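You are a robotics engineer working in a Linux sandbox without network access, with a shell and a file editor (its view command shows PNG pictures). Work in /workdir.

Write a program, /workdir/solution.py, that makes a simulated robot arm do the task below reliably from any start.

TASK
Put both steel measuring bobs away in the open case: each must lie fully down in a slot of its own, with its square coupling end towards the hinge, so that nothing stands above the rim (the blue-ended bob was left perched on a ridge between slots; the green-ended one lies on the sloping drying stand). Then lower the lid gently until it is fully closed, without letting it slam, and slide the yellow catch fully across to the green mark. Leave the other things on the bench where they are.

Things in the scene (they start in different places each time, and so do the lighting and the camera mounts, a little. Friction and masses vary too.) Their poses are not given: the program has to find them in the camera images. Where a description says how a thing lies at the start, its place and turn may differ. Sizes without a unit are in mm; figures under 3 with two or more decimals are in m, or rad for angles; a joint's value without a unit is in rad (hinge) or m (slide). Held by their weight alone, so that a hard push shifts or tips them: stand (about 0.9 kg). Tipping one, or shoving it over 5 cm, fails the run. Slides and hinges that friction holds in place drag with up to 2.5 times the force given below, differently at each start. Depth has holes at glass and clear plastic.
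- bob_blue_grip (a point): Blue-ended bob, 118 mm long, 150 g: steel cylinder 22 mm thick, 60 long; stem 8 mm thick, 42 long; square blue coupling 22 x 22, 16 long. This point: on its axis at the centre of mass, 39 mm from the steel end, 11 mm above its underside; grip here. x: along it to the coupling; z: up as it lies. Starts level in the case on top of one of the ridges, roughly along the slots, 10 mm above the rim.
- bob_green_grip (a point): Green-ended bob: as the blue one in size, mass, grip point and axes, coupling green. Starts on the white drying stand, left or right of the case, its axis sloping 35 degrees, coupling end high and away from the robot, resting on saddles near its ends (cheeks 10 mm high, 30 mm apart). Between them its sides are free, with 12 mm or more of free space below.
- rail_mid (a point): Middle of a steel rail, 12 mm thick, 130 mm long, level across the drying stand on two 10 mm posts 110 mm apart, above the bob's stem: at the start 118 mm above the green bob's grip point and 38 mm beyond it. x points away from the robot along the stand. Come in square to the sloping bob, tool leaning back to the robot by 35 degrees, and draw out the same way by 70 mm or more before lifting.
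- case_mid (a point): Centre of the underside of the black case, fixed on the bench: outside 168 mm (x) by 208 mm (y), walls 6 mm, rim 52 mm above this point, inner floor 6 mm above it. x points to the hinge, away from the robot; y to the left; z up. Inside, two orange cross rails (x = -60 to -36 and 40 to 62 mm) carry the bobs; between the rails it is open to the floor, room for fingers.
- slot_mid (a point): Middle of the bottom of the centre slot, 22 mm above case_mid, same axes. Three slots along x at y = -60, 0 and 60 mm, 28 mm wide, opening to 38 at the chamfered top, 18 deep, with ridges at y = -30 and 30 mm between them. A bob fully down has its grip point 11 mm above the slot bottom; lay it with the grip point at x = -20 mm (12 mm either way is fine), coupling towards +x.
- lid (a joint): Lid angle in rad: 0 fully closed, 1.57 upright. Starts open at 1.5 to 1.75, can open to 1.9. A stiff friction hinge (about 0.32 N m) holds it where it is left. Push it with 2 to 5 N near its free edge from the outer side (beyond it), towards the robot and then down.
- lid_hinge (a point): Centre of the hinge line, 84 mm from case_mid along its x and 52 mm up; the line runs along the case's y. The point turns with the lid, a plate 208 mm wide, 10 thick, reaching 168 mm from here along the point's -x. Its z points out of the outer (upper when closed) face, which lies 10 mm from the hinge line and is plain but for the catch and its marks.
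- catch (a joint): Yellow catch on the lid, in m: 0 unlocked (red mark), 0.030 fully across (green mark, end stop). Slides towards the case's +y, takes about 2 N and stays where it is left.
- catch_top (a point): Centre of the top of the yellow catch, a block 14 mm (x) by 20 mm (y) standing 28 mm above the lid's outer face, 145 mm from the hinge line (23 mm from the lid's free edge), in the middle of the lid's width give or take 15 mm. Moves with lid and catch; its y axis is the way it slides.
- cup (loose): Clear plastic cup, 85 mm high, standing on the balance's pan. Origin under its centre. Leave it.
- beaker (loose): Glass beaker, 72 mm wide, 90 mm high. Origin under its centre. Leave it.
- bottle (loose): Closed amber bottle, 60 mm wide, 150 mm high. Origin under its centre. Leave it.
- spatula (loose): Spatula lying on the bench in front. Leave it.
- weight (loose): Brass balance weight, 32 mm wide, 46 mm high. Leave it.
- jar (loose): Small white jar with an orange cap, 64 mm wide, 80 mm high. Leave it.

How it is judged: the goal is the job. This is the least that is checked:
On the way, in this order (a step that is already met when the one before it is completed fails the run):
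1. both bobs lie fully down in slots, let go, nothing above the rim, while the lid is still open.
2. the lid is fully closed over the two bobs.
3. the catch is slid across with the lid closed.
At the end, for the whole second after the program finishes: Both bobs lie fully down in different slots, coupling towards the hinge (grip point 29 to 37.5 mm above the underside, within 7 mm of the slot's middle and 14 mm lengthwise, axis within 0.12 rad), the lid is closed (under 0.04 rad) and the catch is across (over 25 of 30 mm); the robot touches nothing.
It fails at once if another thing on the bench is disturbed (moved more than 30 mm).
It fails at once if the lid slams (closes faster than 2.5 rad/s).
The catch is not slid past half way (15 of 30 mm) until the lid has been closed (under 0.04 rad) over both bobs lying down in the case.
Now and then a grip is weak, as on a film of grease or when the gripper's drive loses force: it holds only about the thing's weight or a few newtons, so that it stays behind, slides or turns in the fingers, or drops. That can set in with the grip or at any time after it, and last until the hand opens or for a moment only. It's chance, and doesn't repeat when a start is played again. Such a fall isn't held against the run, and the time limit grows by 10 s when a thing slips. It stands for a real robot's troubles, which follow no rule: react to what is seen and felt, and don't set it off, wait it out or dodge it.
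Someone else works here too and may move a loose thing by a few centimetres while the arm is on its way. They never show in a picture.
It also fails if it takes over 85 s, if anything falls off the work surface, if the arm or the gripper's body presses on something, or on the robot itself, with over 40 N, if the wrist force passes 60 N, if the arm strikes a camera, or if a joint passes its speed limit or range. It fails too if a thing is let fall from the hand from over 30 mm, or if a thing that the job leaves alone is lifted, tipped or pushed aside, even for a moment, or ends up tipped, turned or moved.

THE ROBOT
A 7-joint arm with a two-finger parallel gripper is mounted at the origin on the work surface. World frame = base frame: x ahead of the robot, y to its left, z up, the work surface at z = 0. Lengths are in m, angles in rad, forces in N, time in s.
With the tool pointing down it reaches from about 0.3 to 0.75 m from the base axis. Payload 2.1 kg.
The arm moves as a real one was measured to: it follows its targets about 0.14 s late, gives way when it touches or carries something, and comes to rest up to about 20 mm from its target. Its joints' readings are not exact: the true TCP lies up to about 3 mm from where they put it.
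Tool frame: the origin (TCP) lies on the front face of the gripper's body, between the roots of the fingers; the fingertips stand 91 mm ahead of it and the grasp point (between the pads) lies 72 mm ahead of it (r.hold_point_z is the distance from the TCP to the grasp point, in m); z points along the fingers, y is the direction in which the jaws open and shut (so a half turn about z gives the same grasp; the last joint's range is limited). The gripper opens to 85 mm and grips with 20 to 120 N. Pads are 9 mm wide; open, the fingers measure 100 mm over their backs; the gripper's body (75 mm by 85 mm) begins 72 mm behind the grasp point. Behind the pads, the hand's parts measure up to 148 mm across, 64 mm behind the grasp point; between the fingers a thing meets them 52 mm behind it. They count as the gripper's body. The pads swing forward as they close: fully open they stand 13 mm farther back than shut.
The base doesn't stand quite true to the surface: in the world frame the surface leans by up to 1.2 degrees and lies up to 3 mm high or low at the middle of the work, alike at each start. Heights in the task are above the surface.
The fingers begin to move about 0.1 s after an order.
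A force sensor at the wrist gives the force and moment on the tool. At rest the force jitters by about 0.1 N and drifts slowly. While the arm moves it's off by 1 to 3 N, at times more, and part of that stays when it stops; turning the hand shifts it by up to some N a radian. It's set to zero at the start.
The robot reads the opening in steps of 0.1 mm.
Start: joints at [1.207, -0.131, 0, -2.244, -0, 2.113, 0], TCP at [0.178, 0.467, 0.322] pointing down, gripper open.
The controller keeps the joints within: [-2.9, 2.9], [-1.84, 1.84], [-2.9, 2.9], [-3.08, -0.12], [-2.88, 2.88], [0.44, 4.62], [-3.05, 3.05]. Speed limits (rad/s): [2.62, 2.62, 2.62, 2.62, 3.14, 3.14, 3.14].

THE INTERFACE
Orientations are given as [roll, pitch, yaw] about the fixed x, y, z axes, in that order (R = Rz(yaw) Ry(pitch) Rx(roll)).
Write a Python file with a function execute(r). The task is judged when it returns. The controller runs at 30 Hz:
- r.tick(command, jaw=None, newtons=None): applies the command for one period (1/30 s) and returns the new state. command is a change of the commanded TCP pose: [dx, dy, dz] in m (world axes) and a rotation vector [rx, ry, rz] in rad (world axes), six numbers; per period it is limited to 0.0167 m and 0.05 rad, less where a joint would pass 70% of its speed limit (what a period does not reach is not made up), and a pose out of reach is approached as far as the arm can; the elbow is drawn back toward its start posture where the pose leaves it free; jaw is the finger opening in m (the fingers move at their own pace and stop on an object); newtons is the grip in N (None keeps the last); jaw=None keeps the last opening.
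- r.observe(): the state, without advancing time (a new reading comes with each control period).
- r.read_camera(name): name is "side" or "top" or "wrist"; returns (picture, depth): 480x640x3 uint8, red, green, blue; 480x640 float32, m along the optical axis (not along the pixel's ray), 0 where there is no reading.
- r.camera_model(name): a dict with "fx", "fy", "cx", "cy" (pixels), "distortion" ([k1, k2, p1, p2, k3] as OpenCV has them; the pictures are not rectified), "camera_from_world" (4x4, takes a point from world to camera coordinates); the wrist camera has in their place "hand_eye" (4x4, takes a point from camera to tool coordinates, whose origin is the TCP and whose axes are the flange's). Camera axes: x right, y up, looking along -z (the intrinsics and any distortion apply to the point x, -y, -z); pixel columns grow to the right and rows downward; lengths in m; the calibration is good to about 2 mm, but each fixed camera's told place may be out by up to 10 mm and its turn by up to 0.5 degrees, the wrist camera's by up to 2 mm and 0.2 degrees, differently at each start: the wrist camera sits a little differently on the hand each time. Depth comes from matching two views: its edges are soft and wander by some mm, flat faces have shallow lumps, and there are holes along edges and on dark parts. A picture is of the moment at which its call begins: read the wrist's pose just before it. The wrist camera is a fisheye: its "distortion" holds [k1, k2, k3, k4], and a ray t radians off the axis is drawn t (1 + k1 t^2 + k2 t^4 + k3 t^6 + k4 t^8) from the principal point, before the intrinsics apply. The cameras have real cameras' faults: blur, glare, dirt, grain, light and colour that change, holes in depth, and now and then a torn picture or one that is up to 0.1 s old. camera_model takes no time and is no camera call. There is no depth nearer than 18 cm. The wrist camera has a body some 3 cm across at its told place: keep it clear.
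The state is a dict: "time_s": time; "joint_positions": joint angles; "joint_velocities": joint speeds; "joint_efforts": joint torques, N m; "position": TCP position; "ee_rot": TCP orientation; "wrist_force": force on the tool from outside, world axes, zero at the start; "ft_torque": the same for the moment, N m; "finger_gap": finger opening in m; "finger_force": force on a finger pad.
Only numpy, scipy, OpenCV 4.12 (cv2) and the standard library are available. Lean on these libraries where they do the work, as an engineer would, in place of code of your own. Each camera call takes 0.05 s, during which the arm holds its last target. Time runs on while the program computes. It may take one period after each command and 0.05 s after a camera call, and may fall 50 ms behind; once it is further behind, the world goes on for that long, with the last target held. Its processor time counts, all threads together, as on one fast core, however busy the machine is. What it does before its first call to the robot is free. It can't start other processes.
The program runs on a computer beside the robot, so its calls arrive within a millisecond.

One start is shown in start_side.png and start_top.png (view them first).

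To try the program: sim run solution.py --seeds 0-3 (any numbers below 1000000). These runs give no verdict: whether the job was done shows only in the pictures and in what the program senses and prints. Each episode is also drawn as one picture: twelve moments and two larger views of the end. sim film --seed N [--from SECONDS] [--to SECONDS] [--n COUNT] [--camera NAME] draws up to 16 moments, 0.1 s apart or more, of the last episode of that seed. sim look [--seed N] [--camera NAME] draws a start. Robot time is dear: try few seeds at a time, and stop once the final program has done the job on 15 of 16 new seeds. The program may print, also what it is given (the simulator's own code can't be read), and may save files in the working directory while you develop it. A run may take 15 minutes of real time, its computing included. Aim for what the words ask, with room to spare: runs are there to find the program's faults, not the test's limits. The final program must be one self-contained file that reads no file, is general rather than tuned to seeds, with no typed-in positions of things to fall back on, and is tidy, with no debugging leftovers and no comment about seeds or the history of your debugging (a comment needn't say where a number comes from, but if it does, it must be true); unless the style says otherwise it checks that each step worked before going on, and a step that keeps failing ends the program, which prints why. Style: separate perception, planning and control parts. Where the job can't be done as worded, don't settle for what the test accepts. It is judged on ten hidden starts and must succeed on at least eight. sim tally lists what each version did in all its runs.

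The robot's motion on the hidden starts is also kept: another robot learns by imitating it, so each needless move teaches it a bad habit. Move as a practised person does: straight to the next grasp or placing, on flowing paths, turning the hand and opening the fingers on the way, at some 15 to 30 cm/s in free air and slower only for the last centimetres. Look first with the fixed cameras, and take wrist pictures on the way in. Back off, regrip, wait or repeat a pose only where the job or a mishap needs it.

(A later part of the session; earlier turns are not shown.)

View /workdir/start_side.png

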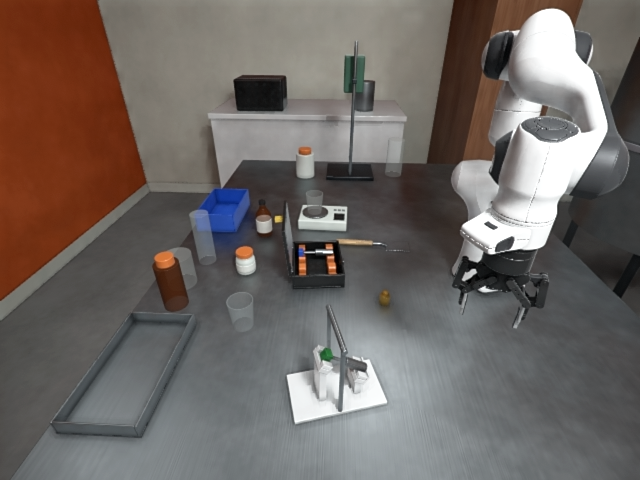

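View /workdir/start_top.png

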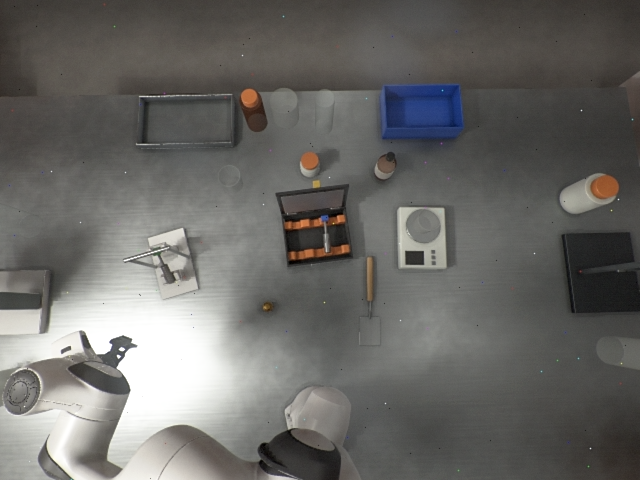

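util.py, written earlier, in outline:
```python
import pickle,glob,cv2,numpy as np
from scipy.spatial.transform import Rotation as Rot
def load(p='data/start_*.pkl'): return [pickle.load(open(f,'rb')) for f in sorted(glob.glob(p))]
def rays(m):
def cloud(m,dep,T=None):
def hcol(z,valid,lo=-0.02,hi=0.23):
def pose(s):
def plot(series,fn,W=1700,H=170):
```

```bash
cd /workdir; cat > solution.py <<'E'
"""Put two measuring bobs away in their case, close the lid and slide the catch.

Parts: geometry and shapes, perception, planning, control, and the task itself.
Poses are 4x4 matrices in the bench frame, whose plane z = 0 is the work surface.
The hand frame lies between the pads, with z towards the wrist and x away from
the wrist camera, so that in a square grasp it coincides with the bob's frame.
"""
from collections import deque, namedtuple
from itertools import product

import cv2
import numpy as np
from scipy import ndimage
from scipy.spatial import cKDTree
from scipy.spatial.transform import Rotation


class Failure(Exception):
    """A step cannot be completed; the message says why."""


# =============================================================================
# Geometry and shapes
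# =============================================================================

def frame(x=0.0, y=0.0, z=0.0, yaw=0.0, pitch=0.0, roll=0.0):
    pose = np.eye(4)
    pose[:3, :3] = Rotation.from_euler("ZYX", [yaw, pitch, roll]).as_matrix()
    pose[:3, 3] = x, y, z
    return pose


def coordinates(pose):
    """The arguments of frame() that give this pose."""
    return np.r_[pose[:3, 3], Rotation.from_matrix(pose[:3, :3]).as_euler("ZYX")]


def inverse(pose):
    return np.linalg.inv(pose)


def outward(pose, points):
    return points @ pose[:3, :3].T + pose[:3, 3]


def inward(pose, points):
    return (points - pose[:3, 3]) @ pose[:3, :3]


def difference(a, b):
    """Shift and rotation vector that take pose b to pose a."""
    return np.r_[a[:3, 3] - b[:3, 3], Rotation.from_matrix(a[:3, :3] @ b[:3, :3].T).as_rotvec()]


def displaced(pose, change):
    moved = pose.copy()
    moved[:3, 3] += change[:3]
    moved[:3, :3] = Rotation.from_rotvec(change[3:]).as_matrix() @ pose[:3, :3]
    return moved


def distance(a, b):
    return np.linalg.norm(a[:3, 3] - b[:3, 3])


def wrap(angle):
    return (angle + np.pi) % (2 * np.pi) - np.pi


def without_roll(pose):
    return frame(*coordinates(pose)[:5])


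def extrude(*excess):
    """Signed distance to the overlap of orthogonal slabs, from the distance to each."""
    excess = np.broadcast_arrays(*excess)
    outside = np.sqrt(sum(np.maximum(e, 0) ** 2 for e in excess))
    return outside + np.minimum(np.maximum.reduce(excess), 0)


def span(v, low, high):
    return np.maximum(low - v, v - high)


def box(point, *limits):
    return extrude(*(span(v, *limit) for v, limit in zip(point, limits)))


def union(*parts):
    return np.minimum.reduce(np.broadcast_arrays(*parts))


class Shape:
    """Signed distance to a solid, tabulated from a function of x, y, z in mm."""

    def __init__(self, solid, low, high, pitch):
        axes = [np.arange(a, b + pitch, pitch, dtype=np.float32) for a, b in zip(low, high)]
        self.table = solid(*np.meshgrid(*axes, indexing="ij", sparse=True)) / 1000
        self.low, self.high, self.pitch = np.array(low) / 1000, np.array(high) / 1000, pitch / 1000
        self.slopes = np.stack(np.gradient(self.table, self.pitch), axis=-1)

    def __call__(self, points):
        inside = np.clip(points, self.low, self.high)
        cells = np.moveaxis((inside - self.low) / self.pitch, -1, 0)
        tabulated = ndimage.map_coordinates(self.table, cells, order=1, mode="nearest")
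        return tabulated + np.sqrt(((points - inside) ** 2).sum(-1))

    def normals(self, points):
        cells = np.rint((np.clip(points, self.low, self.high) - self.low) / self.pitch).astype(int)
        return self.slopes[tuple(cells.T)]

    def covers(self, points):
        return ((points > self.low) & (points < self.high)).all(-1)


def case_solid(x, y, z):
    shell = np.maximum(box((x, y, z), (-84, 84), (-104, 104), (-20, 52)),
                       -box((x, y, z), (-78, 78), (-98, 98), (6, 200)))
    along = np.minimum(span(x, -60, -36), span(x, 40, 62))
    off_ridge = np.abs(np.abs(np.abs(y) - 60) - 30)
    ridge = np.maximum(extrude(off_ridge - 16, z - 40), (off_ridge - 11 + z - 40) / np.sqrt(2))
    rails = extrude(along, np.minimum(ridge, z - 22), np.abs(y) - 100)
    return union(shell, rails, z)


def stand_solid(x, y, z):
    """The origin is on the bench, under the grip point of the bob on the saddles."""
    side = np.abs(y)
    cos, sin = np.cos(STAND_SLOPE), np.sin(STAND_SLOPE)
    sloping = (x * cos + (z - 86) * sin, side, (z - 86) * cos - x * sin)
    return union(box((x, side, z), (-70, 140), (-60, 60), (-20, 10)),
                 extrude(np.hypot(x - 38, side - 55) - 5, z - 204),
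                 extrude(np.hypot(x - 38, z - 204) - 6, side - 65),
                 box((x, side, z), (-17, 5), (-22, 22), (0, 52)),
                 box((x, side, z), (65, 87), (-22, 22), (0, 108)),
                 box(sloping, (-45, -39), (-27, 27), (-25, 3)),
                 box(sloping, (-39, -17), (-27, 27), (-25, -11)),
                 box(sloping, (-39, -17), (15, 27), (-25, -1)),
                 box(sloping, (62, 80), (-27, 27), (-25, -11)),
                 box(sloping, (62, 80), (15, 27), (-25, -1)),
                 z)


def bob_solid(x, y, z):
    radius = np.hypot(y, z)
    return union(extrude(radius - 11, span(x, -39, 21)),
                 extrude(radius - 4, span(x, 0, 70)),
                 box((x, y, z), (63, 79), (-11, 11), (-11, 11)))


STAND_SLOPE = np.radians(35)
CASE = Shape(case_solid, (-115, -135, -12), (115, 135, 84), 1.5)
STAND = Shape(stand_solid, (-110, -105, -12), (160, 105, 245), 2.0)
BOB = Shape(bob_solid, (-60, -30, -30), (100, 30, 30), 1.0)

BOB_ON_STAND = frame(z=0.086, pitch=-STAND_SLOPE)
BOB_RADIUS = 0.011
STEEL_END, SHOULDER, COUPLING = -0.039, 0.021, 0.071    # along the bob
SLOTS = (-0.06, 0.0, 0.06)
SEAT_X, SEAT_Z = -0.020, 0.033
HINGE = frame(x=0.084, z=0.052)
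LID_LENGTH, LID_HALF_WIDTH, LID_THICKNESS = 0.168, 0.104, 0.010
CATCH_RADIUS, CATCH_HEIGHT, CATCH_HALF_WIDTH = 0.145, 0.028, 0.010
CATCH_OPEN_Y, CATCH_SHUT_Y = -0.015, 0.015

HAND_IN_TOOL = frame(z=0.075, roll=np.pi)
TIP_DEPTH = 0.016           # of the shut fingertips below the hand frame
FINGER_THICKNESS = 0.0075


# =============================================================================
# Perception
# =============================================================================

View = namedtuple("View", "points rays depth image eye noise")
FLAT, FREE = [0, 1, 2, 5], [0, 1, 2, 4, 5]      # freedoms of a fit: x y z roll pitch yaw


class Camera:
    """Turns a camera's pictures into points and rays in the bench frame."""

    def __init__(self, robot, name):
        self.robot, self.name = robot, name
        model = robot.camera_model(name)
        self.on_wrist = "hand_eye" in model
        self.mount = model["hand_eye"] if self.on_wrist else inverse(model["camera_from_world"])
        self.stride = 2 if self.on_wrist else 1
        self.noise = 0.0015 if self.on_wrist else 0.003
        self.correction = np.eye(4)     # from the told world frame to the bench frame
        pixels = np.stack(np.meshgrid(np.arange(0.0, 640, self.stride),
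                                      np.arange(0.0, 480, self.stride)), axis=-1)
        matrix = np.array([[model["fx"], 0, model["cx"]], [0, model["fy"], model["cy"]], [0, 0, 1]])
        undistort = cv2.fisheye.undistortPoints if self.on_wrist else cv2.undistortPoints
        plain = undistort(pixels.reshape(-1, 1, 2), matrix, np.array(model["distortion"], float))
        plain = plain.reshape(pixels.shape)
        self.rays = np.dstack([plain[..., 0], -plain[..., 1], -np.ones(plain.shape[:2])])

    def capture(self):
        carrier = tool_pose(self.robot.observe()) if self.on_wrist else np.eye(4)
        image, depth = self.robot.read_camera(self.name)
        cut = np.s_[::self.stride, ::self.stride]
        return carrier @ self.mount, cv2.medianBlur(image, 3)[cut], depth[cut]

    def view(self, shot=None):
        pose, image, depth = shot or self.capture()
        pose = self.correction @ pose
        rays = self.rays @ pose[:3, :3].T
        return View(rays * depth[..., None] + pose[:3, 3], rays, depth, image, pose[:3, 3], self.noise)

    def level(self, shot):
        """Turn the camera about its own centre and lift it until it sees the bench at z = 0."""
        view = self.view(shot)
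        points = view.points[::4, ::4][view.depth[::4, ::4] > 0]
        points = points[within_reach(points) & (np.abs(points[:, 2]) < 0.06)]
        if len(points) < 200:
            raise Failure(f"the {self.name} camera does not see the bench")
        basis = np.c_[points[:, :2], np.ones(len(points))]
        plane = np.array([0, 0, np.median(points[:, 2])])
        for tolerance in (0.02, 0.01, 0.005, 0.004):
            near = np.abs(basis @ plane - points[:, 2]) < tolerance
            plane = np.linalg.lstsq(basis[near], points[near, 2], rcond=None)[0]
        change = frame(pitch=plane[0], roll=-plane[1])
        change[:3, 3] = view.eye - change[:3, :3] @ view.eye
        change[2, 3] -= np.median(outward(change, points[near])[:, 2])
        self.correction = change @ self.correction


def tool_pose(state):
    return frame(*state["position"], *state["ee_rot"][::-1])


def within_reach(points):
    radius = np.hypot(points[..., 0], points[..., 1])
    return (points[..., 0] > 0.1) & (radius > 0.25) & (radius < 0.85)


def cloud(view):
    return view.points[view.depth > 0]


def thinned(points, pitch):
    cells = np.floor(points / pitch).astype(np.int64) @ np.array([1 << 40, 1 << 20, 1])
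    return points[np.unique(cells, return_index=True)[1]]


def sample(points, count):
    return points[np.linspace(0, len(points) - 1, min(count, len(points))).astype(int)]


def around(points, pose, radius):
    return points[((points - pose[:3, 3]) ** 2).sum(1) < radius ** 2]


def colour_patches(view, colour):
    """Masks of the largest patches of a colour, the largest first."""
    pixels = view.image.astype(np.float32) + 4
    grey = np.median(pixels[::8, ::8].reshape(-1, 3), axis=0)
    red, green, blue = np.moveaxis(pixels * (grey.mean() / grey), -1, 0)
    if colour == "blue":
        mask = (blue > 1.35 * red) & (blue > 1.2 * green) & (blue > red + 10)
    elif colour == "green":
        mask = (green > 1.17 * red) & (green > 1.1 * blue) & (green > red + 7)
    else:
        mask = (red > 1.3 * blue) & (green > 1.3 * blue) & (green > 0.68 * red) & (green > blue + 20)
    _, labels, stats, _ = cv2.connectedComponentsWithStats(mask.astype(np.uint8))
    areas = stats[1:, cv2.CC_STAT_AREA]
    return [labels == i + 1 for i in np.argsort(-areas)[:6] if areas[i] >= 5]


def best_match(shape, points, poses, tolerance):
    """Of a stack of poses, the one at which most points lie on the shape, and their share."""
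    local = (points - poses[:, None, :3, 3]) @ poses[:, :3, :3]
    scores = np.maximum(0, 1 - (shape(local) / tolerance) ** 2).mean(1)
    return poses[scores.argmax()], scores.max()


def offsets(xs, ys, yaws):
    return np.array([frame(x, y, yaw=yaw) for x, y, yaw in product(xs, ys, yaws)])


def steps(limit, count):
    return sorted(np.linspace(-limit, limit, count), key=abs)


CASE_SEARCH = offsets(steps(0.03, 7), steps(0.03, 7), steps(0.08, 3))
STAND_SEARCH = offsets(steps(0.05, 9), steps(0.05, 9), steps(0.24, 5))
BOB_SEARCH = offsets(steps(0.024, 9), steps(0.018, 7), steps(0.2, 3))
BOB_ABOUT_COUPLING = np.array([
    frame(yaw=yaw, pitch=pitch) @ frame(x=-COUPLING) for pitch in steps(1.2, 17)
    for yaw in np.linspace(-np.pi, np.pi, 48, endpoint=False)])


def align(shape, points, pose, freedoms, scales):
    """Robust Gauss-Newton fit of a shape's pose to points, one step per outlier scale."""
    damping = np.diag(np.array([1, 1, 1, 1e-3, 1e-3, 1e-3])[freedoms]) * 0.002 * len(points)
    for scale in scales:
        local = inward(pose, points)
        gaps, normals = shape(local), shape.normals(local)
        jacobian = np.c_[normals, np.cross(local, normals)][:, freedoms]
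        weighted = jacobian.T / (1 + (gaps / scale) ** 2) ** 2
        change = np.zeros(6)
        change[freedoms] = np.linalg.solve(weighted @ jacobian + damping, weighted @ gaps)
        pose = pose @ displaced(np.eye(4), change)
    return pose


def fit_fixture(shape, points, guess, noise, search=None):
    """Pose of the case or the stand near a guess, and how many points bear it out."""
    points = around(points, guess, 0.26)
    points = thinned(points[points[:, 2] > 0.006], 0.004)
    if search is not None:
        raised = points[(points[:, 2] > 0.02) & (points[:, 2] < shape.high[2] - 0.02)]
        raised = around(raised, guess @ frame(z=shape.high[2] / 2), 0.17)
        if len(raised) < 30:
            return guess, 0
        guess = best_match(shape, sample(raised, 250), guess @ search, 0.012)[0]
    points = sample(points[shape.covers(inward(guess, points))], 1500)
    if len(points) < 100:
        return guess, 0
    scales = np.maximum([0.012] * 4 + [0.006] * 4 + [0.003] * 4, 1.5 * noise)
    pose = align(shape, points, guess, FLAT, scales)
    on_shape = np.abs(shape(inward(pose, points))) < 1.5 * noise
    return pose, int((on_shape & (points[:, 2] > 0.02)).sum())


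def fit_bob(points, guess, noise, search=BOB_SEARCH):
    """Pose of a bob near a guess, among points that are not case, stand or bench, or None."""
    points = thinned(around(points, guess, 0.15), 0.002)
    if len(points) < 25:
        return None
    pose = best_match(BOB, sample(thinned(points, 0.004), 250), guess @ search, 0.006)[0]
    points = sample(points[BOB(inward(pose, points)) < 0.012], 800)
    if len(points) < 25:
        return None
    scales = np.maximum([0.006] * 5 + [0.003] * 6, 1.5 * noise)
    pose = without_roll(align(BOB, points, pose, FREE, scales))
    local = inward(pose, points)
    gaps = BOB(local)
    steel = (local[:, 0] < SHOULDER) & (gaps < 0.008)
    matched = steel & (np.abs(gaps) < 1.6 * noise)
    filled = np.histogram(local[matched, 0], 10, (STEEL_END, SHOULDER))[0] >= 3
    return pose if filled.sum() >= 7 and matched.sum() > 0.6 * steel.sum() else None


def tall_things(points):
    """A pose for each bar as high as the lid's edge or the rail, with y along the bar."""
    points = points[(points[:, 2] > 0.17) & (points[:, 2] < 0.235)]
    cells = np.floor((points[:, :2] + 1) / 0.025).astype(int)
    grid = np.zeros((80, 80), bool)
    grid[tuple(cells.T)] = True
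    labels = ndimage.label(grid, np.ones((3, 3)))[0][tuple(cells.T)]
    poses = []
    for label in np.flatnonzero(np.bincount(labels) >= 12):
        bar = points[labels == label, :2]
        across = np.linalg.svd(bar - bar.mean(0), full_matrices=False)[2][1]
        across = across * np.sign(across @ bar.mean(0))
        poses.append(frame(*bar.mean(0), yaw=np.arctan2(across[1], across[0])))
    return poses


def lid_angle(points, case):
    """Angle of the lid from points on its inner face (open) or outer face (shut), or None."""
    x, y, z = inward(case @ HINGE, points).T
    radius, angle = np.hypot(x, z), np.arctan2(z, -x)
    on_lid = (np.abs(y) < 0.09) & (radius > 0.07) & (radius < 0.16) & (angle > 0)
    if on_lid.sum() < 60:
        return None
    return float(np.median(angle[on_lid]))


class Estimate:
    """A pose from a stream of pictures. It is steady while recent ones agree, so that a
    single stale or torn picture is outvoted and a thing that was moved is followed."""

    def __init__(self, pose):
        self.pose, self.steady, self.recent = pose, False, deque(maxlen=2)

    def add(self, pose):
        agreeing = [change for change in (difference(old, pose) for old in self.recent)
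                    if np.linalg.norm(change[:3]) < 0.0035 and np.linalg.norm(change[3:]) < 0.08]
        if agreeing:
            self.pose = without_roll(displaced(pose, sum(agreeing) / (len(agreeing) + 1)))
        elif not self.steady:
            self.pose = pose
        self.steady = bool(agreeing)
        self.recent.append(pose)


class Scene:
    """What is known of the bench, and the ways of finding it out."""

    def __init__(self, robot):
        self.wrist, self.top, self.side = (Camera(robot, name) for name in ("wrist", "top", "side"))
        self.wrist.level(self.wrist.capture())
        self.bench_from_world = self.wrist.correction
        self.case = self.stand = self.lid = self.clutter = self.surveyed_case = None
        self.bobs = {}

    def survey(self, hand):
        """Find the case, the lid, the stand and both bobs with the fixed cameras."""
        clouds = []
        for camera, count in ((self.top, 2), (self.side, 1)):
            shots = [camera.capture() for _ in range(count)]
            camera.correction = self.bench_from_world
            camera.level(shots[0])
            views = [camera.view(shot) for shot in shots]
            points = np.vstack([cloud(view) for view in views])
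            points = points[(points[:, 2] > 0.006) & (points[:, 2] < 0.24)]
            off_hand = np.hypot(*(points[:, :2] - hand[:2, 3]).T) > 0.11
            clouds.append((views[0], points[within_reach(points) & off_hand]))
        (top_view, above), (_, aside) = clouds

        fits = [fit_fixture(CASE, above, bar @ frame(x=-0.095), self.top.noise, CASE_SEARCH)
                for bar in tall_things(above)]
        case, support = max(fits, key=lambda fit: fit[1], default=(None, 0))
        if support < 250:
            raise Failure("the case was not found")
        self.case, self.surveyed_case, self.lid = Estimate(case), case, lid_angle(above, case)
        if self.lid is None or self.lid < 1.2:
            raise Failure("the lid is not seen standing open")

        shift = case[:3, 3] - fit_fixture(CASE, aside, case, self.side.noise, CASE_SEARCH)[0][:3, 3]
        self.side.correction = frame(*shift) @ self.side.correction
        both = np.vstack([above, aside + shift])
        both = both[np.abs(inward(case, both)[:, 1]) > 0.13]
        fits = [fit_fixture(STAND, both, bar @ frame(x=-0.038), self.top.noise, STAND_SEARCH)
                for bar in tall_things(both)]
        stand, support = max(fits, key=lambda fit: fit[1], default=(None, 0))
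        if support < 100:
            raise Failure("the drying stand was not found")
        self.stand = Estimate(stand)

        blue = self.search_bob(top_view, "blue")
        self.bobs = {"blue": Estimate(case @ frame(SEAT_X, 0, 0.051) if blue is None else blue),
                     "green": Estimate(stand @ BOB_ON_STAND)}
        others = thinned(above[above[:, 2] > 0.012], 0.008)
        others = others[~STAND.covers(inward(stand, others))
                        & (np.abs(inward(case, others)[:, :2] - [0.02, 0]) > [0.13, 0.125]).any(1)]
        self.clutter = cKDTree(others[cKDTree(others).query_ball_point(others, 0.012, return_length=True) > 3])

    def fixture_distance(self, points, case=None, stand=None):
        """Distance from points to the nearest of bench, case, lid and stand."""
        case = self.case.pose if case is None else case
        stand = self.stand.pose if stand is None else stand
        on_lid = np.moveaxis(inward(case @ HINGE @ frame(pitch=self.lid), points), -1, 0)
        lid = box(on_lid, (-LID_LENGTH, 0), (-LID_HALF_WIDTH, LID_HALF_WIDTH), (0, LID_THICKNESS))
        return union(CASE(inward(case, points)), STAND(inward(stand, points)), lid, points[..., 2])

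    def loose_points(self, view, near, case=None, stand=None):
        points = around(cloud(view), near, 0.15)
        points = points[points[:, 2] > 2.5 * view.noise]
        return points[self.fixture_distance(points, case, stand) > 2.2 * view.noise]

    def search_bob(self, view, colour, case=None, stand=None):
        """Look for a bob anywhere in a view, starting from the colour of its coupling."""
        for patch in colour_patches(view, colour):
            points = view.points[patch & (view.depth > 0)]
            if len(points) < 3:
                continue
            face = np.median(points, axis=0)
            size = np.median(np.linalg.norm(points - face, axis=1))
            if size > 0.02 or face[2] > 0.16 or not within_reach(face):
                continue
            sight = (face - view.eye) / np.linalg.norm(face - view.eye)
            centre = frame(*(face + 0.8 * BOB_RADIUS * sight))
            loose = self.loose_points(view, centre, case, stand)
            pose = fit_bob(loose, centre, view.noise, BOB_ABOUT_COUPLING)
            if pose is not None:
                return pose
        return None

    def find_bob(self, colour):
        """Look for a bob that is not where it was thought to be, with every camera."""
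        for camera in (self.wrist, self.top, self.wrist, self.side, self.top):
            view = camera.view()
            if not camera.on_wrist:
                shift = self.case.pose[:3, 3] - self.surveyed_case[:3, 3]
                view = view._replace(points=view.points + shift, eye=view.eye + shift)
            pose = self.search_bob(view, colour)
            if pose is not None:
                self.bobs[colour] = Estimate(pose)
                return True
        return False

    def track_case(self, points):
        """Refine the case from a wrist picture; returns its pose in that picture, or None."""
        search = None if self.case.steady else CASE_SEARCH
        pose, support = fit_fixture(CASE, points, self.case.pose, self.wrist.noise, search)
        if support < 250:
            return None
        self.case.add(pose)
        return pose

    def track_stand(self, points):
        """Refine the stand from a wrist picture; returns its pose in that picture, or None."""
        pose, support = fit_fixture(STAND, points, self.stand.pose, self.wrist.noise, STAND_SEARCH)
        if support < 120:
            return None
        self.stand.add(pose)
        return pose

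    def track_bob(self, colour):
        """Refine a bob from a new wrist picture. Returns its pose in the case's frame, or None."""
        view, bob = self.wrist.view(), self.bobs[colour]
        points, guess = cloud(view), bob.pose
        case = stand = None
        if distance(guess, self.case.pose) < 0.17:
            case = self.track_case(points)
        if distance(guess, self.stand.pose) < 0.17:
            stand = self.track_stand(points)
        guesses = [guess] + ([] if stand is None else [stand @ BOB_ON_STAND])
        for guess in guesses:
            pose = fit_bob(self.loose_points(view, guess, case, stand), guess, view.noise)
            if pose is not None:
                break
        else:
            pose = self.search_bob(view, colour, case, stand)
        if pose is None:
            return None
        bob.add(pose)
        return inverse(self.case.pose if case is None else case) @ pose

    def slide_in_hand(self, view, held):
        """How far the bob has slid along its axis from the pose `held`, or None. It is too near
        the wrist camera to have depth, so its steel end shows as the edge of a hole."""
        eye, rays = inward(held, view.eye), view.rays @ held[:3, :3]
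        with np.errstate(divide="ignore", invalid="ignore"):
            hits = eye + rays * ((-0.8 * BOB_RADIUS - eye[2]) / rays[..., 2:])
        strip = (np.abs(hits[..., 1]) < 0.004) & (hits[..., 0] > -0.085) & (hits[..., 0] < 0)
        order = np.argsort(hits[strip, 0])
        along, near = hits[strip, 0][order], view.depth[strip][order] < 0.2
        edge = np.cumsum(np.where(near, -1, 1)).argmax()
        if edge < 30 or near[:edge].mean() > 0.2 or not near[edge:].any():
            return None
        return along[edge] - STEEL_END

    def inspect_lid(self):
        """The shut lid's angle and the catch's y from a wrist picture, or None for either."""
        view, case = self.wrist.view(), self.case.pose
        angle = lid_angle(cloud(view), case @ frame(z=LID_THICKNESS))
        eye = inward(case, view.eye)
        height = HINGE[2, 3] + LID_THICKNESS + CATCH_HEIGHT / 2
        for patch in colour_patches(view, "yellow"):
            rays = view.rays[patch] @ case[:3, :3]
            x, y, _ = (eye + rays * ((height - eye[2]) / rays[:, 2:])).mean(0)
            if abs(x - HINGE[0, 3] + CATCH_RADIUS) < 0.02 and abs(y) < 0.03 and len(rays) > 60:
                return angle, y
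        return angle, None


# =============================================================================
# Planning
# =============================================================================

FAST, BRISK, SLOW, CREEP = 0.27, 0.16, 0.07, 0.04       # m/s
HOVER = 0.14                # where the straight approach to a bob begins
LAST_LOOK = 0.045           # nearer than this the wrist camera has no depth on a bob
LEAN = 0.09                 # keeps the lug on the wrist away from the open lid
RELEASE_GAP = 0.040
MAX_TWIST = 2.8             # of the hand against the arm's plane, within the last joint's range

Leg = namedtuple("Leg", "goal speed")                   # goal: a pose, or a function giving one
Grasp = namedtuple("Grasp", "along rise lean roll gap")
GRASPS = sorted(
    (Grasp(*values) for values in product(
        (0, 0.008, -0.01, 0.016, -0.022), (0, 0.004, 0.008), (LEAN, -0.2, 0.35, -0.5, 0.6),
        (0, 0.25, -0.25, 0.5, -0.5), (0.052, 0.036))),
    key=lambda g: (60 * abs(g.along) + 40 * g.rise + 1.5 * abs(g.lean - LEAN) + 2 * abs(g.roll) - 10 * g.gap))


def hand_spheres(gap):
    """Rows of x, y, z, radius that cover the hand and the wrist, in the hand frame."""
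    side = gap * 500
    finger = [(0, side + 4, z, 4.5) for z in range(-11, 20, 6)]
    finger += [(0, side + 6, z, 8) for z in range(26, 60, 10)]
    finger += [(0, side + 14, 68, 16), (0, 52, 88, 20), (0, 52, 108, 20)]
    wrist = [(0, 0, 92, 26), (-81, 21, 157, 22), (62, -38, 196, 19), (50, -50, 196, 19), (38, -62, 196, 19)]
    wrist += [(0, 0, z, 46) for z in range(140, 330, 30)]
    return np.array(finger + [(x, -y, z, r) for x, y, z, r in finger] + wrist) / 1000


def bob_spheres(in_hand):
    centres = np.array([(x, 0, 0) for x in np.linspace(-0.03, COUPLING, 6)])
    return np.c_[outward(in_hand, centres), np.full(len(centres), 0.015)]


def seat(slot):
    return frame(SEAT_X, slot, SEAT_Z)


def seated_slot(in_case):
    """The slot in which a bob with this pose in the case's frame lies properly, or None."""
    x, y, z, yaw, pitch, _ = coordinates(in_case)
    slot = min(SLOTS, key=lambda s: abs(s - y))
    down = abs(z - SEAT_Z) < 0.003 and abs(y - slot) < 0.006 and np.hypot(yaw, pitch) < 0.11
    return slot if down and abs(x - SEAT_X) < 0.0115 else None


def grasp_offset(grasp):
    """The hand's pose in the frame of the bob."""
    return frame(grasp.along, roll=grasp.roll) @ frame(pitch=-grasp.lean) @ frame(z=grasp.rise)


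def within_twist(hand):
    values = coordinates(hand)
    bearing = np.arctan2(values[1], values[0])
    values[3] = bearing + np.clip(wrap(values[3] - bearing), -MAX_TWIST, MAX_TWIST)
    return frame(*values)


class Planner:
    """Chooses grasps, slots and paths that keep clear of what the scene holds."""

    def __init__(self, scene):
        self.scene = scene

    def other_bob(self, colour):
        return next(bob.pose for name, bob in self.scene.bobs.items() if name != colour)

    def clearance(self, poses, spheres, colour=None):
        """Free space around the spheres at each pose; given a colour, the other bob counts too."""
        poses = np.asarray(poses)
        centres = spheres[:, :3] @ poses[:, :3, :3].swapaxes(1, 2) + poses[:, None, :3, 3]
        clutter = self.scene.clutter.query(centres, distance_upper_bound=0.08)[0]
        gaps = np.minimum(self.scene.fixture_distance(centres), clutter)
        if colour:
            gaps = np.minimum(gaps, BOB(inward(self.other_bob(colour), centres)))
        return (gaps - spheres[:, 3]).min(1)

    def grasp(self, colour, preferred=GRASPS[0]):
        """The plainest grasp with room to come in and to lay the bob down, else the roomiest."""
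        bob, slot = self.scene.bobs[colour].pose, self.scene.case.pose @ seat(0)
        best, most = None, -np.inf
        for grasp in [preferred] + GRASPS:
            hand = within_twist(bob @ grasp_offset(grasp))
            if hand[2, 2] < 0.6:
                continue
            laid = slot @ grasp_offset(grasp._replace(roll=0))
            poses = [hand @ frame(z=z) for z in (0, 0.015, 0.035, 0.06, 0.1, HOVER)]
            room = min(self.clearance(poses, hand_spheres(grasp.gap), colour).min(),
                       self.clearance([laid], hand_spheres(RELEASE_GAP))[0])
            if room > (0.0005 if grasp == preferred else 0.002):
                return grasp
            if room > most:
                best, most = grasp, room
        if most < -0.003:
            raise Failure(f"there is no room to grasp the {colour} bob")
        return best

    def slot(self, colour):
        """The middle slot if it is free of the other bob, else the nearest one that is."""
        case = self.scene.case.pose
        other = outward(inverse(case) @ self.other_bob(colour), bob_spheres(np.eye(4))[:, :3])
        other = other[np.abs(other[:, 0]) < 0.1]
        start = inward(case, self.scene.bobs[colour].pose[:3, 3])[1]
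        room = {slot: np.abs(other[:, 1] - slot).min(initial=0.045) for slot in SLOTS}
        return min(SLOTS, key=lambda slot: (-room[slot], abs(slot), abs(slot - start)))

    def detour(self, start, goal, spheres):
        """The legs, if any, to put before a move so that it keeps well clear of things."""
        a, b = path_coordinates(start), path_coordinates(goal)
        back = -(a + b)[:2] / np.linalg.norm((a + b)[:2])

        def crowding(corners):
            path = np.vstack([np.linspace(p, q, 16 // (len(corners) - 1), endpoint=False)
                              for p, q in zip(corners, corners[1:])])
            poses = np.tile(np.eye(4), (len(path), 1, 1))
            poses[:, :3, :3], poses[:, :3, 3] = Rotation.from_euler("ZYX", path[:, 3:]).as_matrix(), path[:, :3]
            return np.maximum(0, margin - self.clearance(poses, spheres)).max()

        margin = min(0.035, self.clearance([start, goal], spheres).min() - 0.003)
        via, least = None, 30 * crowding([a, b]) + np.linalg.norm((b - a)[:3])
        options = [a + (b - a) * share + np.r_[back * retreat, rise, 0, 0, 0] for share, retreat, rise
                   in product((0.2, 0.5, 0.8), (0, 0.03, 0.07, 0.12), (0, 0.03, 0.07, 0.12))]
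        lengths = [np.linalg.norm((c - a)[:3]) + np.linalg.norm((b - c)[:3]) + 0.01 for c in options]
        for index in np.argsort(lengths):
            if lengths[index] >= least:
                break
            cost = 30 * crowding([a, options[index], b]) + lengths[index]
            if cost < least:
                via, least = options[index], cost
        return [] if via is None else [Leg(frame(*via), FAST)]

    def at_lid(self, angle, radius, standoff, y, lean=0.0):
        """The hand's pose with the shut fingertips `standoff` off the lid's outer face."""
        tip = outward(HINGE @ frame(pitch=angle), np.array([-radius, y, LID_THICKNESS + standoff]))
        return self.scene.case.pose @ frame(*tip, pitch=-lean) @ frame(z=TIP_DEPTH)

    def behind_lid(self, y):
        """Legs over the free edge of the open lid and down its outer side."""
        angle = self.scene.lid
        return [Leg(self.at_lid(angle, LID_LENGTH + 0.028, -0.035, y, 0.15), FAST),
                Leg(self.at_lid(angle, LID_LENGTH + 0.028, 0.028, y, 0.15), BRISK),
                Leg(self.at_lid(angle, CATCH_RADIUS, 0.028, y, 0.15), BRISK)]

    def lid_sweep(self, y):
        """Legs on an arc about the hinge that leave the lid nearly shut."""
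        angles = np.linspace(self.scene.lid, 0.12, 14)
        return [Leg(self.at_lid(angle, CATCH_RADIUS, 0.004 * np.sin(angle), y, 0.15 * angle / angles[0]),
                    0.14 if angle > 0.2 else SLOW) for angle in angles]


def path_coordinates(hand):
    """Coordinates of a hand pose, the yaw unwrapped about the arm's plane as the last joint needs."""
    values = coordinates(hand)
    bearing = np.arctan2(values[1], values[0])
    values[3] = bearing + wrap(values[3] - bearing)
    return values


# =============================================================================
# Control
# =============================================================================

LINKS = ((0, 0.333, 0), (0, 0, -np.pi / 2), (0, 0.316, np.pi / 2), (0.0825, 0, np.pi / 2),
         (-0.0825, 0.384, -np.pi / 2), (0, 0, np.pi / 2), (0.088, 0, np.pi / 2))    # a, d, alpha
JOINT_SPEEDS = np.array([2.62, 2.62, 2.62, 2.62, 3.14, 3.14, 3.14])


def jacobian(joints, point):
    link, columns = np.eye(4), []
    for (a, d, alpha), joint in zip(LINKS, joints):
        ca, sa, c, s = np.cos(alpha), np.sin(alpha), np.cos(joint), np.sin(joint)
        link = link @ np.array([[c, -s, 0, a], [s * ca, c * ca, -sa, -d * sa],
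                                [s * sa, c * sa, ca, d * ca], [0, 0, 0, 1]])
        columns.append((link[:3, 2], point - link[:3, 3]))
    axes, levers = np.array(columns).swapaxes(0, 1)
    return np.hstack([np.cross(axes, levers), axes]).T


class Arm:
    """Moves the hand along legs. A pacer runs down them at their speeds; its track, smoothed,
    is the reference, which a PI loop with friction feed-forward makes the soft arm follow."""

    PERIOD, BEAT = 1 / 30, 1 / 60
    WINDOW = np.hanning(26)[1:-1] / np.hanning(26).sum()
    LAG_BEATS = 10
    TURN_RATE = 0.85
    GAIN = np.array([1.5, 1.5, 1.5, 0.9, 0.9, 0.9])
    INTEGRAL_GAIN = np.array([5.0, 5.0, 5.0, 3.5, 3.5, 3.5])
    INTEGRAL_LIMIT = np.array([0.025, 0.025, 0.025, 0.08, 0.08, 0.08])
    EXTRA_LAG = np.array([-0.014, 0.028, -0.014, 0.042, -0.021, -0.007, -0.021])
    FRICTION = np.array([0.006, 0.010, 0.006, 0.010, 0.014, 0.008, 0.017])

    def __init__(self, robot, bench_from_world):
        self.robot, self.bench_from_world = robot, bench_from_world
        self.world_from_bench = inverse(bench_from_world)
        self.state = robot.observe()
        self.command = tool_pose(self.state)
        self.forces = deque([self.state["wrist_force"]], maxlen=12)
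        self.force_zero = np.zeros(3)
        self.jaw = self.newtons = None
        self.halt()

    @property
    def pose(self):
        return self.bench_from_world @ tool_pose(self.state) @ HAND_IN_TOOL

    @property
    def aim(self):
        """Where the pacer is, and so where the next leg will start."""
        return frame(*self.track[-1])

    @property
    def time(self):
        return self.state["time_s"]

    @property
    def gap(self):
        return self.state["finger_gap"]

    @property
    def force(self):
        """Force on the hand since the last tare, smoothed over three periods."""
        return np.mean(list(self.forces)[-3:], axis=0) - self.force_zero

    def tare(self):
        self.force_zero = np.mean(self.forces, axis=0)

    def halt(self):
        """Drop the path and hold the hand where it is, without pressing on anything."""
        here = path_coordinates(self.pose)
        self.legs = deque()
        self.track = deque([here] * len(self.WINDOW), maxlen=len(self.WINDOW))
        self.reference = deque([here] * self.LAG_BEATS, maxlen=self.LAG_BEATS)
        self.integral = np.zeros(6)
        self.clock = self.robot.observe()["time_s"]

    def set_fingers(self, jaw, newtons=None):
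        self.jaw, self.newtons = jaw, newtons

    def _pace(self):
        here, time_left = self.track[-1], self.BEAT
        while self.legs and time_left > 0:
            goal, speed = self.legs[0]
            way = path_coordinates(goal() if callable(goal) else goal) - here
            needed = max(np.linalg.norm(way[:3]) / speed, np.linalg.norm(way[3:]) / self.TURN_RATE)
            if needed <= time_left:
                here = here + way
                self.legs.popleft()
            else:
                here = here + way * time_left / needed
            time_left -= needed
        self.track.append(here)
        self.reference.append(self.WINDOW @ np.array(self.track))

    def step(self, lead=0.0):
        """One control period; `lead` aims ahead to bridge a camera call that is to follow."""
        self.state = self.robot.observe()
        self.clock = max(self.clock, self.time - 0.07)
        while self.clock < self.time + self.PERIOD + lead - self.BEAT / 2:
            self._pace()
            self.clock += self.BEAT
        target, earlier, due = (self.world_from_bench @ frame(*self.reference[i])
                                for i in (-1, -3, 0))
        hand = tool_pose(self.state) @ HAND_IN_TOOL
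        error = difference(due, hand)
        self.integral = np.clip(self.integral + self.INTEGRAL_GAIN * error * self.PERIOD,
                                -self.INTEGRAL_LIMIT, self.INTEGRAL_LIMIT)
        forward = jacobian(self.state["joint_positions"], hand[:3, 3])
        backward = np.linalg.pinv(forward)
        rates = backward @ difference(target, earlier) / (2 * self.BEAT)
        drag = forward @ (self.EXTRA_LAG * rates + self.FRICTION * np.tanh(rates / 0.03))
        wanted = displaced(target, self.GAIN * error + self.integral + drag)

        change = difference(wanted @ inverse(HAND_IN_TOOL), self.command)
        joint_share = backward @ difference(wanted, self.command @ HAND_IN_TOOL) / (JOINT_SPEEDS * self.PERIOD)
        change /= max(1, np.linalg.norm(change[:3]) / 0.0165, np.linalg.norm(change[3:]) / 0.049,
                      np.abs(joint_share).max() / 0.64)
        self.command = displaced(self.command, change)
        self.state = self.robot.tick(change, self.jaw, self.newtons)
        self.forces.append(self.state["wrist_force"])

    def follow(self, legs, stop=None, look=None, settle=None):
        """Run down the legs. Returns False, halted, as soon as stop() is true. look() is
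        called every few periods. Without `settle` it returns while the hand is still on its
        way, so the next move blends in; with it, once the hand is that near the end."""
        self.legs = deque(legs)
        periods = waited = 0
        while self.legs or (settle and waited < 40 and (waited < 9 or distance(self.pose, self.aim) > settle)):
            periods, waited = periods + 1, 0 if self.legs else waited + 1
            looking = look is not None and periods % 4 == 0
            self.step(0.025 if looking else 0.0)
            if stop and stop():
                self.halt()
                return False
            if np.linalg.norm(self.force) > 32:
                self.halt()
                raise Failure("the hand ran into something")
            if looking:
                look()
        return True

    def wait(self, done, timeout, look=None):
        """Hold on until done() is true; returns whether it came true in time."""
        deadline = self.time + timeout
        while not done() and self.time < deadline:
            self.step()
            if look:
                look()
                self.step()
        return done()

    def grip(self, newtons):
        """Shut the fingers and return the gap at which they come to rest."""
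        self.set_fingers(0.0, newtons)
        opening, gaps = self.gap, deque(maxlen=4)

        def at_rest():
            gaps.append(self.gap)
            return self.gap < opening - 0.003 and len(gaps) == 4 and np.ptp(gaps) < 0.0004

        self.wait(at_rest, 1.5)
        return self.gap


# =============================================================================
# The task
# =============================================================================

GRIP_FORCE, LIGHT_GRIP = 50, 20
TRIES = 5


class Job:
    def __init__(self, robot):
        self.scene = Scene(robot)
        self.planner = Planner(self.scene)
        self.arm = Arm(robot, self.scene.bench_from_world)

    def report(self, message):
        print(f"{self.arm.time:5.1f} s  {message}")

    def run(self):
        self.survey()
        for colour in ("blue", "green"):
            self.stow(colour)
        self.shut_case()

    def survey(self):
        for tries_left in (2, 1, 0):
            try:
                self.scene.survey(self.arm.pose)
                break
            except Failure:
                if not tries_left:
                    raise
        self.arm.halt()

    def pressed(self, newtons):
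        return lambda: np.linalg.norm(self.arm.force) > newtons

    def dropped(self):
        return self.arm.gap < 0.004

    def stow(self, colour):
        for _ in range(TRIES):
            grasp = self.pick(colour)
            if grasp and self.place(colour, grasp) and self.check_seated(colour):
                return
            self.relocate(colour)
        raise Failure(f"the {colour} bob is not in a slot after {TRIES} tries")

    def pick(self, colour):
        """Grasp a bob and draw it clear. Returns the grasp, or None if the bob is not held."""
        arm, bob = self.arm, self.scene.bobs[colour]
        grasp = self.planner.grasp(colour)
        bob.steady = False

        def above(height):
            return lambda: within_twist(bob.pose @ grasp_offset(grasp)) @ frame(z=height)

        def look():
            x, y, z = inward(arm.pose, bob.pose[:3, 3])
            if LAST_LOOK < -z < 0.26 and np.hypot(x, y) < 0.09:
                self.scene.track_bob(colour)

        arm.set_fingers(grasp.gap)
        legs = self.planner.detour(arm.aim, above(HOVER)(), hand_spheres(grasp.gap))
        arm.follow(legs + [Leg(above(HOVER), FAST), Leg(above(LAST_LOOK + 0.01), BRISK)], look=look)
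        if not arm.wait(lambda: bob.steady, 1.2, look):
            self.report(f"the {colour} bob is not seen where it should be")
            return None
        grasp = self.planner.grasp(colour, grasp)
        arm.set_fingers(grasp.gap)
        arm.follow([Leg(above(0.025), BRISK)], look=look)
        arm.tare()
        if not arm.follow([Leg(above(0), SLOW)], self.pressed(9), look, settle=0.002):
            self.report(f"the fingers met something on the way to the {colour} bob")
            return None
        if abs(arm.grip(GRIP_FORCE) - 2 * BOB_RADIUS) > 0.005:
            self.report(f"the fingers missed the {colour} bob")
            return None

        square = arm.pose @ frame(pitch=grasp.lean)
        on_stand = distance(bob.pose, self.scene.stand.pose @ BOB_ON_STAND) < 0.03
        in_case = CASE.covers(inward(self.scene.case.pose, bob.pose[:3, 3]))
        if on_stand:
            lifts = [square @ frame(0.002, 0, 0.018), square @ frame(-0.01, 0, 0.1)]
        else:
            rise = max(0.025, (0.075 if in_case else 0.095) - square[2, 3])
            lifts = [frame(z=0.01) @ square, frame(z=rise) @ square]
        legs = [Leg(lift @ frame(pitch=-grasp.lean), speed) for lift, speed in zip(lifts, (SLOW, BRISK))]
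        if not arm.follow(legs, self.dropped):
            self.report(f"the {colour} bob slipped out of the fingers")
            return None
        return grasp

    def place(self, colour, grasp):
        """Carry the held bob to a free slot and let go there. False if it is lost on the way."""
        arm, scene = self.arm, self.scene
        slot = self.planner.slot(colour)
        offset = grasp_offset(grasp._replace(roll=0))
        slides = deque([0.0] * 3, maxlen=3)

        def above(height):
            def goal():
                slide = np.median(slides)
                shift = np.clip(-slide, -0.015, 0.015) if abs(slide) > 0.004 else 0.0
                return scene.case.pose @ seat(slot) @ frame(shift, 0, height) @ offset
            return goal

        def look():
            if distance(arm.pose, above(0)()) > 0.03:
                view = scene.wrist.view()
                slide = scene.slide_in_hand(view, arm.pose @ inverse(offset))
                if slide is not None:
                    slides.append(slide)
                if distance(arm.pose, above(0)()) < 0.16:
                    scene.track_case(cloud(view))

        near = distance(arm.aim, above(0)()) < 0.1
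        entry = above(0.04 if near else 0.065)
        spheres = np.vstack([hand_spheres(2 * BOB_RADIUS), bob_spheres(inverse(offset))])
        legs = self.planner.detour(arm.aim, entry(), spheres)
        arm.follow(legs + [Leg(entry, BRISK if near else FAST), Leg(above(0.03), 0.1)], self.dropped, look)
        if not self.dropped():
            arm.tare()
            arm.follow([Leg(above(0), SLOW)], lambda: self.dropped() or arm.force[2] > 7, look, settle=0.002)
        if not self.dropped() and arm.pose[2, 3] > above(0.004)()[2, 3]:
            self.report(f"the {colour} bob touched down early; easing it in")
            arm.set_fingers(0.0, LIGHT_GRIP)
            arm.follow([Leg(above(0), CREEP)], lambda: self.dropped() or arm.force[2] > 14, settle=0.002)
        if self.dropped():
            self.report(f"the {colour} bob slipped out of the fingers")
            return False
        arm.set_fingers(RELEASE_GAP)
        arm.wait(lambda: arm.gap > RELEASE_GAP - 0.008, 1.0)
        scene.bobs[colour] = Estimate(scene.case.pose @ seat(slot))
        return True

    def check_seated(self, colour):
        """Rise from a bob just let go and see, on the way, whether it lies properly."""
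        arm, start, verdicts = self.arm, self.arm.aim, []

        def look():
            if distance(arm.pose, start) > LAST_LOOK and not any(verdicts):
                in_case = self.scene.track_bob(colour)
                verdicts.append(in_case is not None and seated_slot(in_case) is not None)

        arm.follow([Leg(start @ frame(z=0.02), BRISK), Leg(start @ frame(z=0.125), 0.2)], look=look)
        arm.wait(lambda: any(verdicts) or len(verdicts) >= 4, 1.5, look)
        self.report(f"the {colour} bob " + ("lies in its slot" if any(verdicts) else "is not seated"))
        return any(verdicts)

    def relocate(self, colour):
        """After a mishap: back off to where the wrist camera has a view, and find the bob."""
        arm = self.arm
        arm.set_fingers(RELEASE_GAP)
        arm.wait(lambda: arm.gap > RELEASE_GAP - 0.008, 1.0)
        rise = np.clip((0.23 - arm.aim[2, 3]) / arm.aim[2, 2], 0, 0.17)
        arm.follow([Leg(arm.aim @ frame(z=rise), 0.2)], settle=0.01)
        if self.scene.find_bob(colour):
            return
        x, y = arm.aim[:2, 3] * 0.36 / np.hypot(*arm.aim[:2, 3])
        aside = frame(x, y, 0.28, np.arctan2(y, x), -0.25)
        arm.follow(self.planner.detour(arm.aim, aside, hand_spheres(RELEASE_GAP)) + [Leg(aside, FAST)], settle=0.01)
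        if not self.scene.find_bob(colour):
            raise Failure(f"the {colour} bob cannot be found")

    def shut_case(self):
        arm, planner = self.arm, self.planner
        beside = CATCH_OPEN_Y - 0.035
        arm.set_fingers(0.0, GRIP_FORCE)
        legs = planner.behind_lid(beside)
        arm.follow(planner.detour(arm.aim, legs[0].goal, hand_spheres(0)) + legs)
        arm.tare()
        if not arm.follow(planner.lid_sweep(beside), self.pressed(25)):
            raise Failure("the lid is jammed")
        for _ in range(3):
            self.press_lid(beside)
            self.push_catch(beside)
            if self.check_shut():
                return
            arm.follow([Leg(planner.at_lid(0, CATCH_RADIUS, 0.05, beside), BRISK),
                        Leg(planner.at_lid(0, CATCH_RADIUS, 0.02, beside), SLOW)])
            arm.tare()
        raise Failure("the lid and the catch are not seen fully shut")

    def press_lid(self, y):
        """Push the lid down until it meets the rim, and make sure that it is the rim."""
        arm = self.arm
        for newtons in (11, 20):
            arm.follow([Leg(self.planner.at_lid(0, CATCH_RADIUS, -0.008, y), CREEP)],
                       lambda: arm.force[2] > newtons, settle=0.002)
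            standing = inward(self.planner.at_lid(0, CATCH_RADIUS, 0, y), arm.pose[:3, 3])[2]
            if standing < 0.0035:
                self.scene.lid = 0.0
                self.report("the lid is down")
                return
        raise Failure(f"the lid stops {1000 * standing:.0f} mm short of the rim")

    def push_catch(self, start):
        end = CATCH_SHUT_Y - CATCH_HALF_WIDTH - FINGER_THICKNESS + 0.005
        self.arm.follow([Leg(self.planner.at_lid(0, CATCH_RADIUS, 0.011, start + 0.003), SLOW)])
        self.arm.follow([Leg(self.planner.at_lid(0, CATCH_RADIUS, 0.011, end), 0.055)],
                        lambda: (self.arm.force @ self.scene.case.pose[:3, 1]) < -12, settle=0.002)

    def check_shut(self):
        """Draw the hand away and look at the lid and the catch."""
        arm, start = self.arm, self.arm.aim
        arm.follow([Leg(start @ frame(0, -0.012, 0.012), 0.1), Leg(start @ frame(0.015, -0.035, 0.1), 0.2)],
                   settle=0.004)
        for _ in range(3):
            angle, catch = self.scene.inspect_lid()
            if angle is not None and catch is not None and angle < 0.035 and catch > CATCH_SHUT_Y - 0.004:
                self.report(f"done: lid at {angle:.3f} rad, catch {1000 * (catch - CATCH_OPEN_Y):.0f} mm across")
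                return True
        self.report("the lid or the catch is not seen fully shut")
        return False


def execute(r):
    try:
        Job(r).run()
    except Failure as failure:
        print(f"stopped: {failure}")
E
cat > t1.py <<'E'
from util import load
import numpy as np, time
t=time.time(); import solution as S; print('import',time.time()-t)
np.set_printoptions(precision=4,suppress=True,linewidth=200)
class Fake:
    def __init__(s,d): s.d=d; s.n=0; s.s=d['s']
    def observe(s): return s.s
    def camera_model(s,n): return s.d[n+'_m']
    def read_camera(s,n): s.n+=1; return s.d[n][s.n%len(s.d[n])]
ff=S.fit_fixture
def spy(*a,**k):
    r=ff(*a,**k); print('%s%d'%('C' if a[0] is S.CASE else 'S',r[1]),end=' '); return r
S.fit_fixture=spy
if __name__=='__main__':
  for d in load():
    t=time.time(); sc=S.Scene(Fake(d)); t1=time.time(); sc.survey(S.tool_pose(d['s'])); c=sc.case.pose
    print('t %.2f %.2f'%(t1-t,time.time()-t1),'bench',S.coordinates(sc.bench_from_world)[2:],'\n  case',S.coordinates(c)[:4],'lid %.2f'%sc.lid,'stand',S.coordinates(sc.stand.pose)[:4],'blue',S.coordinates(S.inverse(c)@sc.bobs['blue'].pose)[:5])
    for cam in (sc.top,sc.side):
      for col in('blue','green'):
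        p=sc.search_bob(cam.view(),col); print('    ',cam.name,col,None if p is None else S.coordinates(S.inverse(sc.bobs[col].pose)@p)[:5].round(3),end='')
    print()
E
OMP_NUM_THREADS=1 python t1.py
```

```text
import 0.7801551818847656
C92 C637 C804 S372 t 0.13 0.46 bench [-0.0006 -0.     -0.0025 -0.0271] 
  case [ 0.4729 -0.1201  0.0042 -0.2135] lid 1.51 stand [ 0.4424  0.3686  0.0012 -0.1745] blue [-0.0246 -0.0289  0.0467  0.0165 -0.0162]
     top blue [-0.  0.  0.  0.  0.]     top green [-0.    -0.    -0.001 -0.025 -0.081]     side blue [-0.    -0.001 -0.001  0.016  0.033]     side green [-0.    -0.    -0.002  0.011 -0.004]
C106 C651 C777 S0 S356 t 0.08 0.37 bench [ 0.0023  0.     -0.0041 -0.0285] 
  case [ 0.5081  0.0755  0.0039 -0.1946] lid 1.63 stand [0.4851 0.3966 0.0029 0.3687] blue [-0.0165 -0.0313  0.046   0.1064  0.0152]
     top blue [0. 0. 0. 0. 0.]     top green None     side blue [ 0.001  0.002  0.002 -0.014 -0.014]     side green [-0.     0.    -0.002 -0.02   0.002]
C83 C624 C766 S319 t 0.06 0.19 bench [-0.0001  0.     -0.0039 -0.0276] 
  case [0.5143 0.0781 0.0043 0.0337] lid 1.57 stand [ 0.5438 -0.3219  0.0032 -0.0042] blue [-0.0165 -0.0297  0.043  -0.0441 -0.0943]
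     top blue [ 0.  0.  0. -0.  0.]     top green None     side blue [-0.001  0.001  0.005  0.027  0.096]     side green None
C86 C624 C785 S297 t 0.06 0.30 bench [ 0.0009  0.     -0.0041 -0.0279] 
  case [0.5572 0.1191 0.0041 0.1968] lid 1.70 stand [ 0.3704 -0.3381  0.0026  0.1154] blue [-0.017  -0.0284  0.0458 -0.0912  0.0393]
     top blue [ 0. -0.  0.  0.  0.]     top green [ 0.003 -0.002 -0.004 -0.097  0.008]     side blue [ 0.002 -0.002  0.001  0.01  -0.061]     side green None
C81 C691 C798 S330 t 0.06 0.24 bench [ 0.0014  0.     -0.0069 -0.0283] 
  case [ 0.5347 -0.1112  0.0036 -0.1834] lid 1.70 stand [ 0.5731  0.2425  0.0016 -0.2506] blue [-0.0187 -0.0314  0.0469  0.0324  0.0054]
     top blue [ 0. -0.  0.  0.  0.]     top green [ 0.005  0.002 -0.004  0.034 -0.002]     side blue None     side green [-0.001 -0.002 -0.001  0.009  0.017]
C116 C613 C770 S369 t 0.08 0.32 bench [-0.0003  0.     -0.0035 -0.0284] 
  case [ 0.5565  0.0288  0.0049 -0.055 ] lid 1.75 stand [0.3815 0.3382 0.0028 0.2575] blue [-0.0143  0.0342  0.0434 -0.0969 -0.0067]
     top blue [0. 0. 0. 0. 0.]     top green [-0.004  0.    -0.003 -0.069 -0.079]     side blue [ 0.001 -0.001  0.004  0.015  0.005]     side green [ 0.001 -0.    -0.003 -0.017 -0.022]
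C88 C620 C759 S329 t 0.08 0.31 bench [ 0.0009  0.     -0.0052 -0.0276] 
  case [ 0.4547  0.0058  0.0038 -0.104 ] lid 1.73 stand [ 0.3406 -0.4151  0.0015 -0.1179] blue [-0.0129  0.033   0.0464  0.002   0.0008]
     top blue [ 0.  0.  0. -0.  0.]     top green [-0.004  0.    -0.002 -0.047 -0.032]     side blue [-0.    -0.002  0.002 -0.005  0.003]     side green None
C76 C664 C829 S371 t 0.08 0.33 bench [ 0.0011  0.     -0.0051 -0.0296] 
  case [ 0.566  -0.0459  0.0041 -0.1182] lid 1.59 stand [ 0.4262  0.3244  0.0018 -0.2004] blue [-0.0184 -0.0257  0.0543 -0.0036  0.1737]
     top blue [0. 0. 0. 0. 0.]     top green [-0.002  0.002 -0.004 -0.025 -0.05 ]     side blue [ 0.002 -0.007 -0.008  0.105 -0.164]     side green [-0.001 -0.001 -0.003  0.014  0.023]
C75 C663 C756 S354 t 0.08 0.32 bench [ 0.0001  0.     -0.0064 -0.0288] 
  case [0.5482 0.1437 0.0048 0.1222] lid 1.68 stand [0.4124 0.4257 0.0032 0.2214] blue [-0.0202  0.0225  0.0508  0.1385  0.1273]
     top blue [ 0.  0.  0. -0.  0.]     top green [-0.001 -0.001 -0.005  0.031 -0.013]     side blue [-0.001  0.009 -0.002 -0.185 -0.099]     side green None
C95 C633 C765 S413 t 0.08 0.31 bench [-0.0019 -0.     -0.0065 -0.0259] 
  case [0.5856 0.0054 0.0044 0.1172] lid 1.67 stand [ 0.4547  0.3824  0.0032 -0.1073] blue [-0.0138  0.034   0.0454  0.0026  0.0234]
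     top blue [-0. -0.  0. -0.  0.]     top green [-0.001  0.003 -0.006 -0.03  -0.042]     side blue [-0.003 -0.002  0.002 -0.032 -0.032]     side green [-0.     0.    -0.002 -0.024 -0.003]
C113 C662 C813 S382 t 0.08 0.31 bench [ 0.0017  0.     -0.0078 -0.0292] 
  case [ 0.5721 -0.0067  0.0039 -0.2098] lid 1.52 stand [ 0.5243  0.2841  0.0004 -0.0753] blue [-0.0222  0.0275  0.0452  0.0616 -0.0575]
     top blue [-0.  0.  0. -0.  0.]     top green None     side blue [ 0.    -0.002  0.001 -0.06   0.044]     side green [-0.     0.    -0.003 -0.011  0.017]
C120 C656 C810 S306 t 0.08 0.33 bench [ 0.0016 -0.     -0.0037 -0.0269] 
  case [ 0.572  -0.1077  0.0049 -0.1581] lid 1.69 stand [ 0.4455  0.2986  0.0018 -0.0166] blue [-0.0171 -0.0278  0.0433 -0.0399  0.0603]
     top blue [ 0.  0. -0.  0.  0.]     top green [ 0.001 -0.001 -0.001 -0.011 -0.017]     side blue [ 0.001 -0.001  0.001 -0.022 -0.081]     side green [ 0.    -0.    -0.002  0.006  0.001]
```

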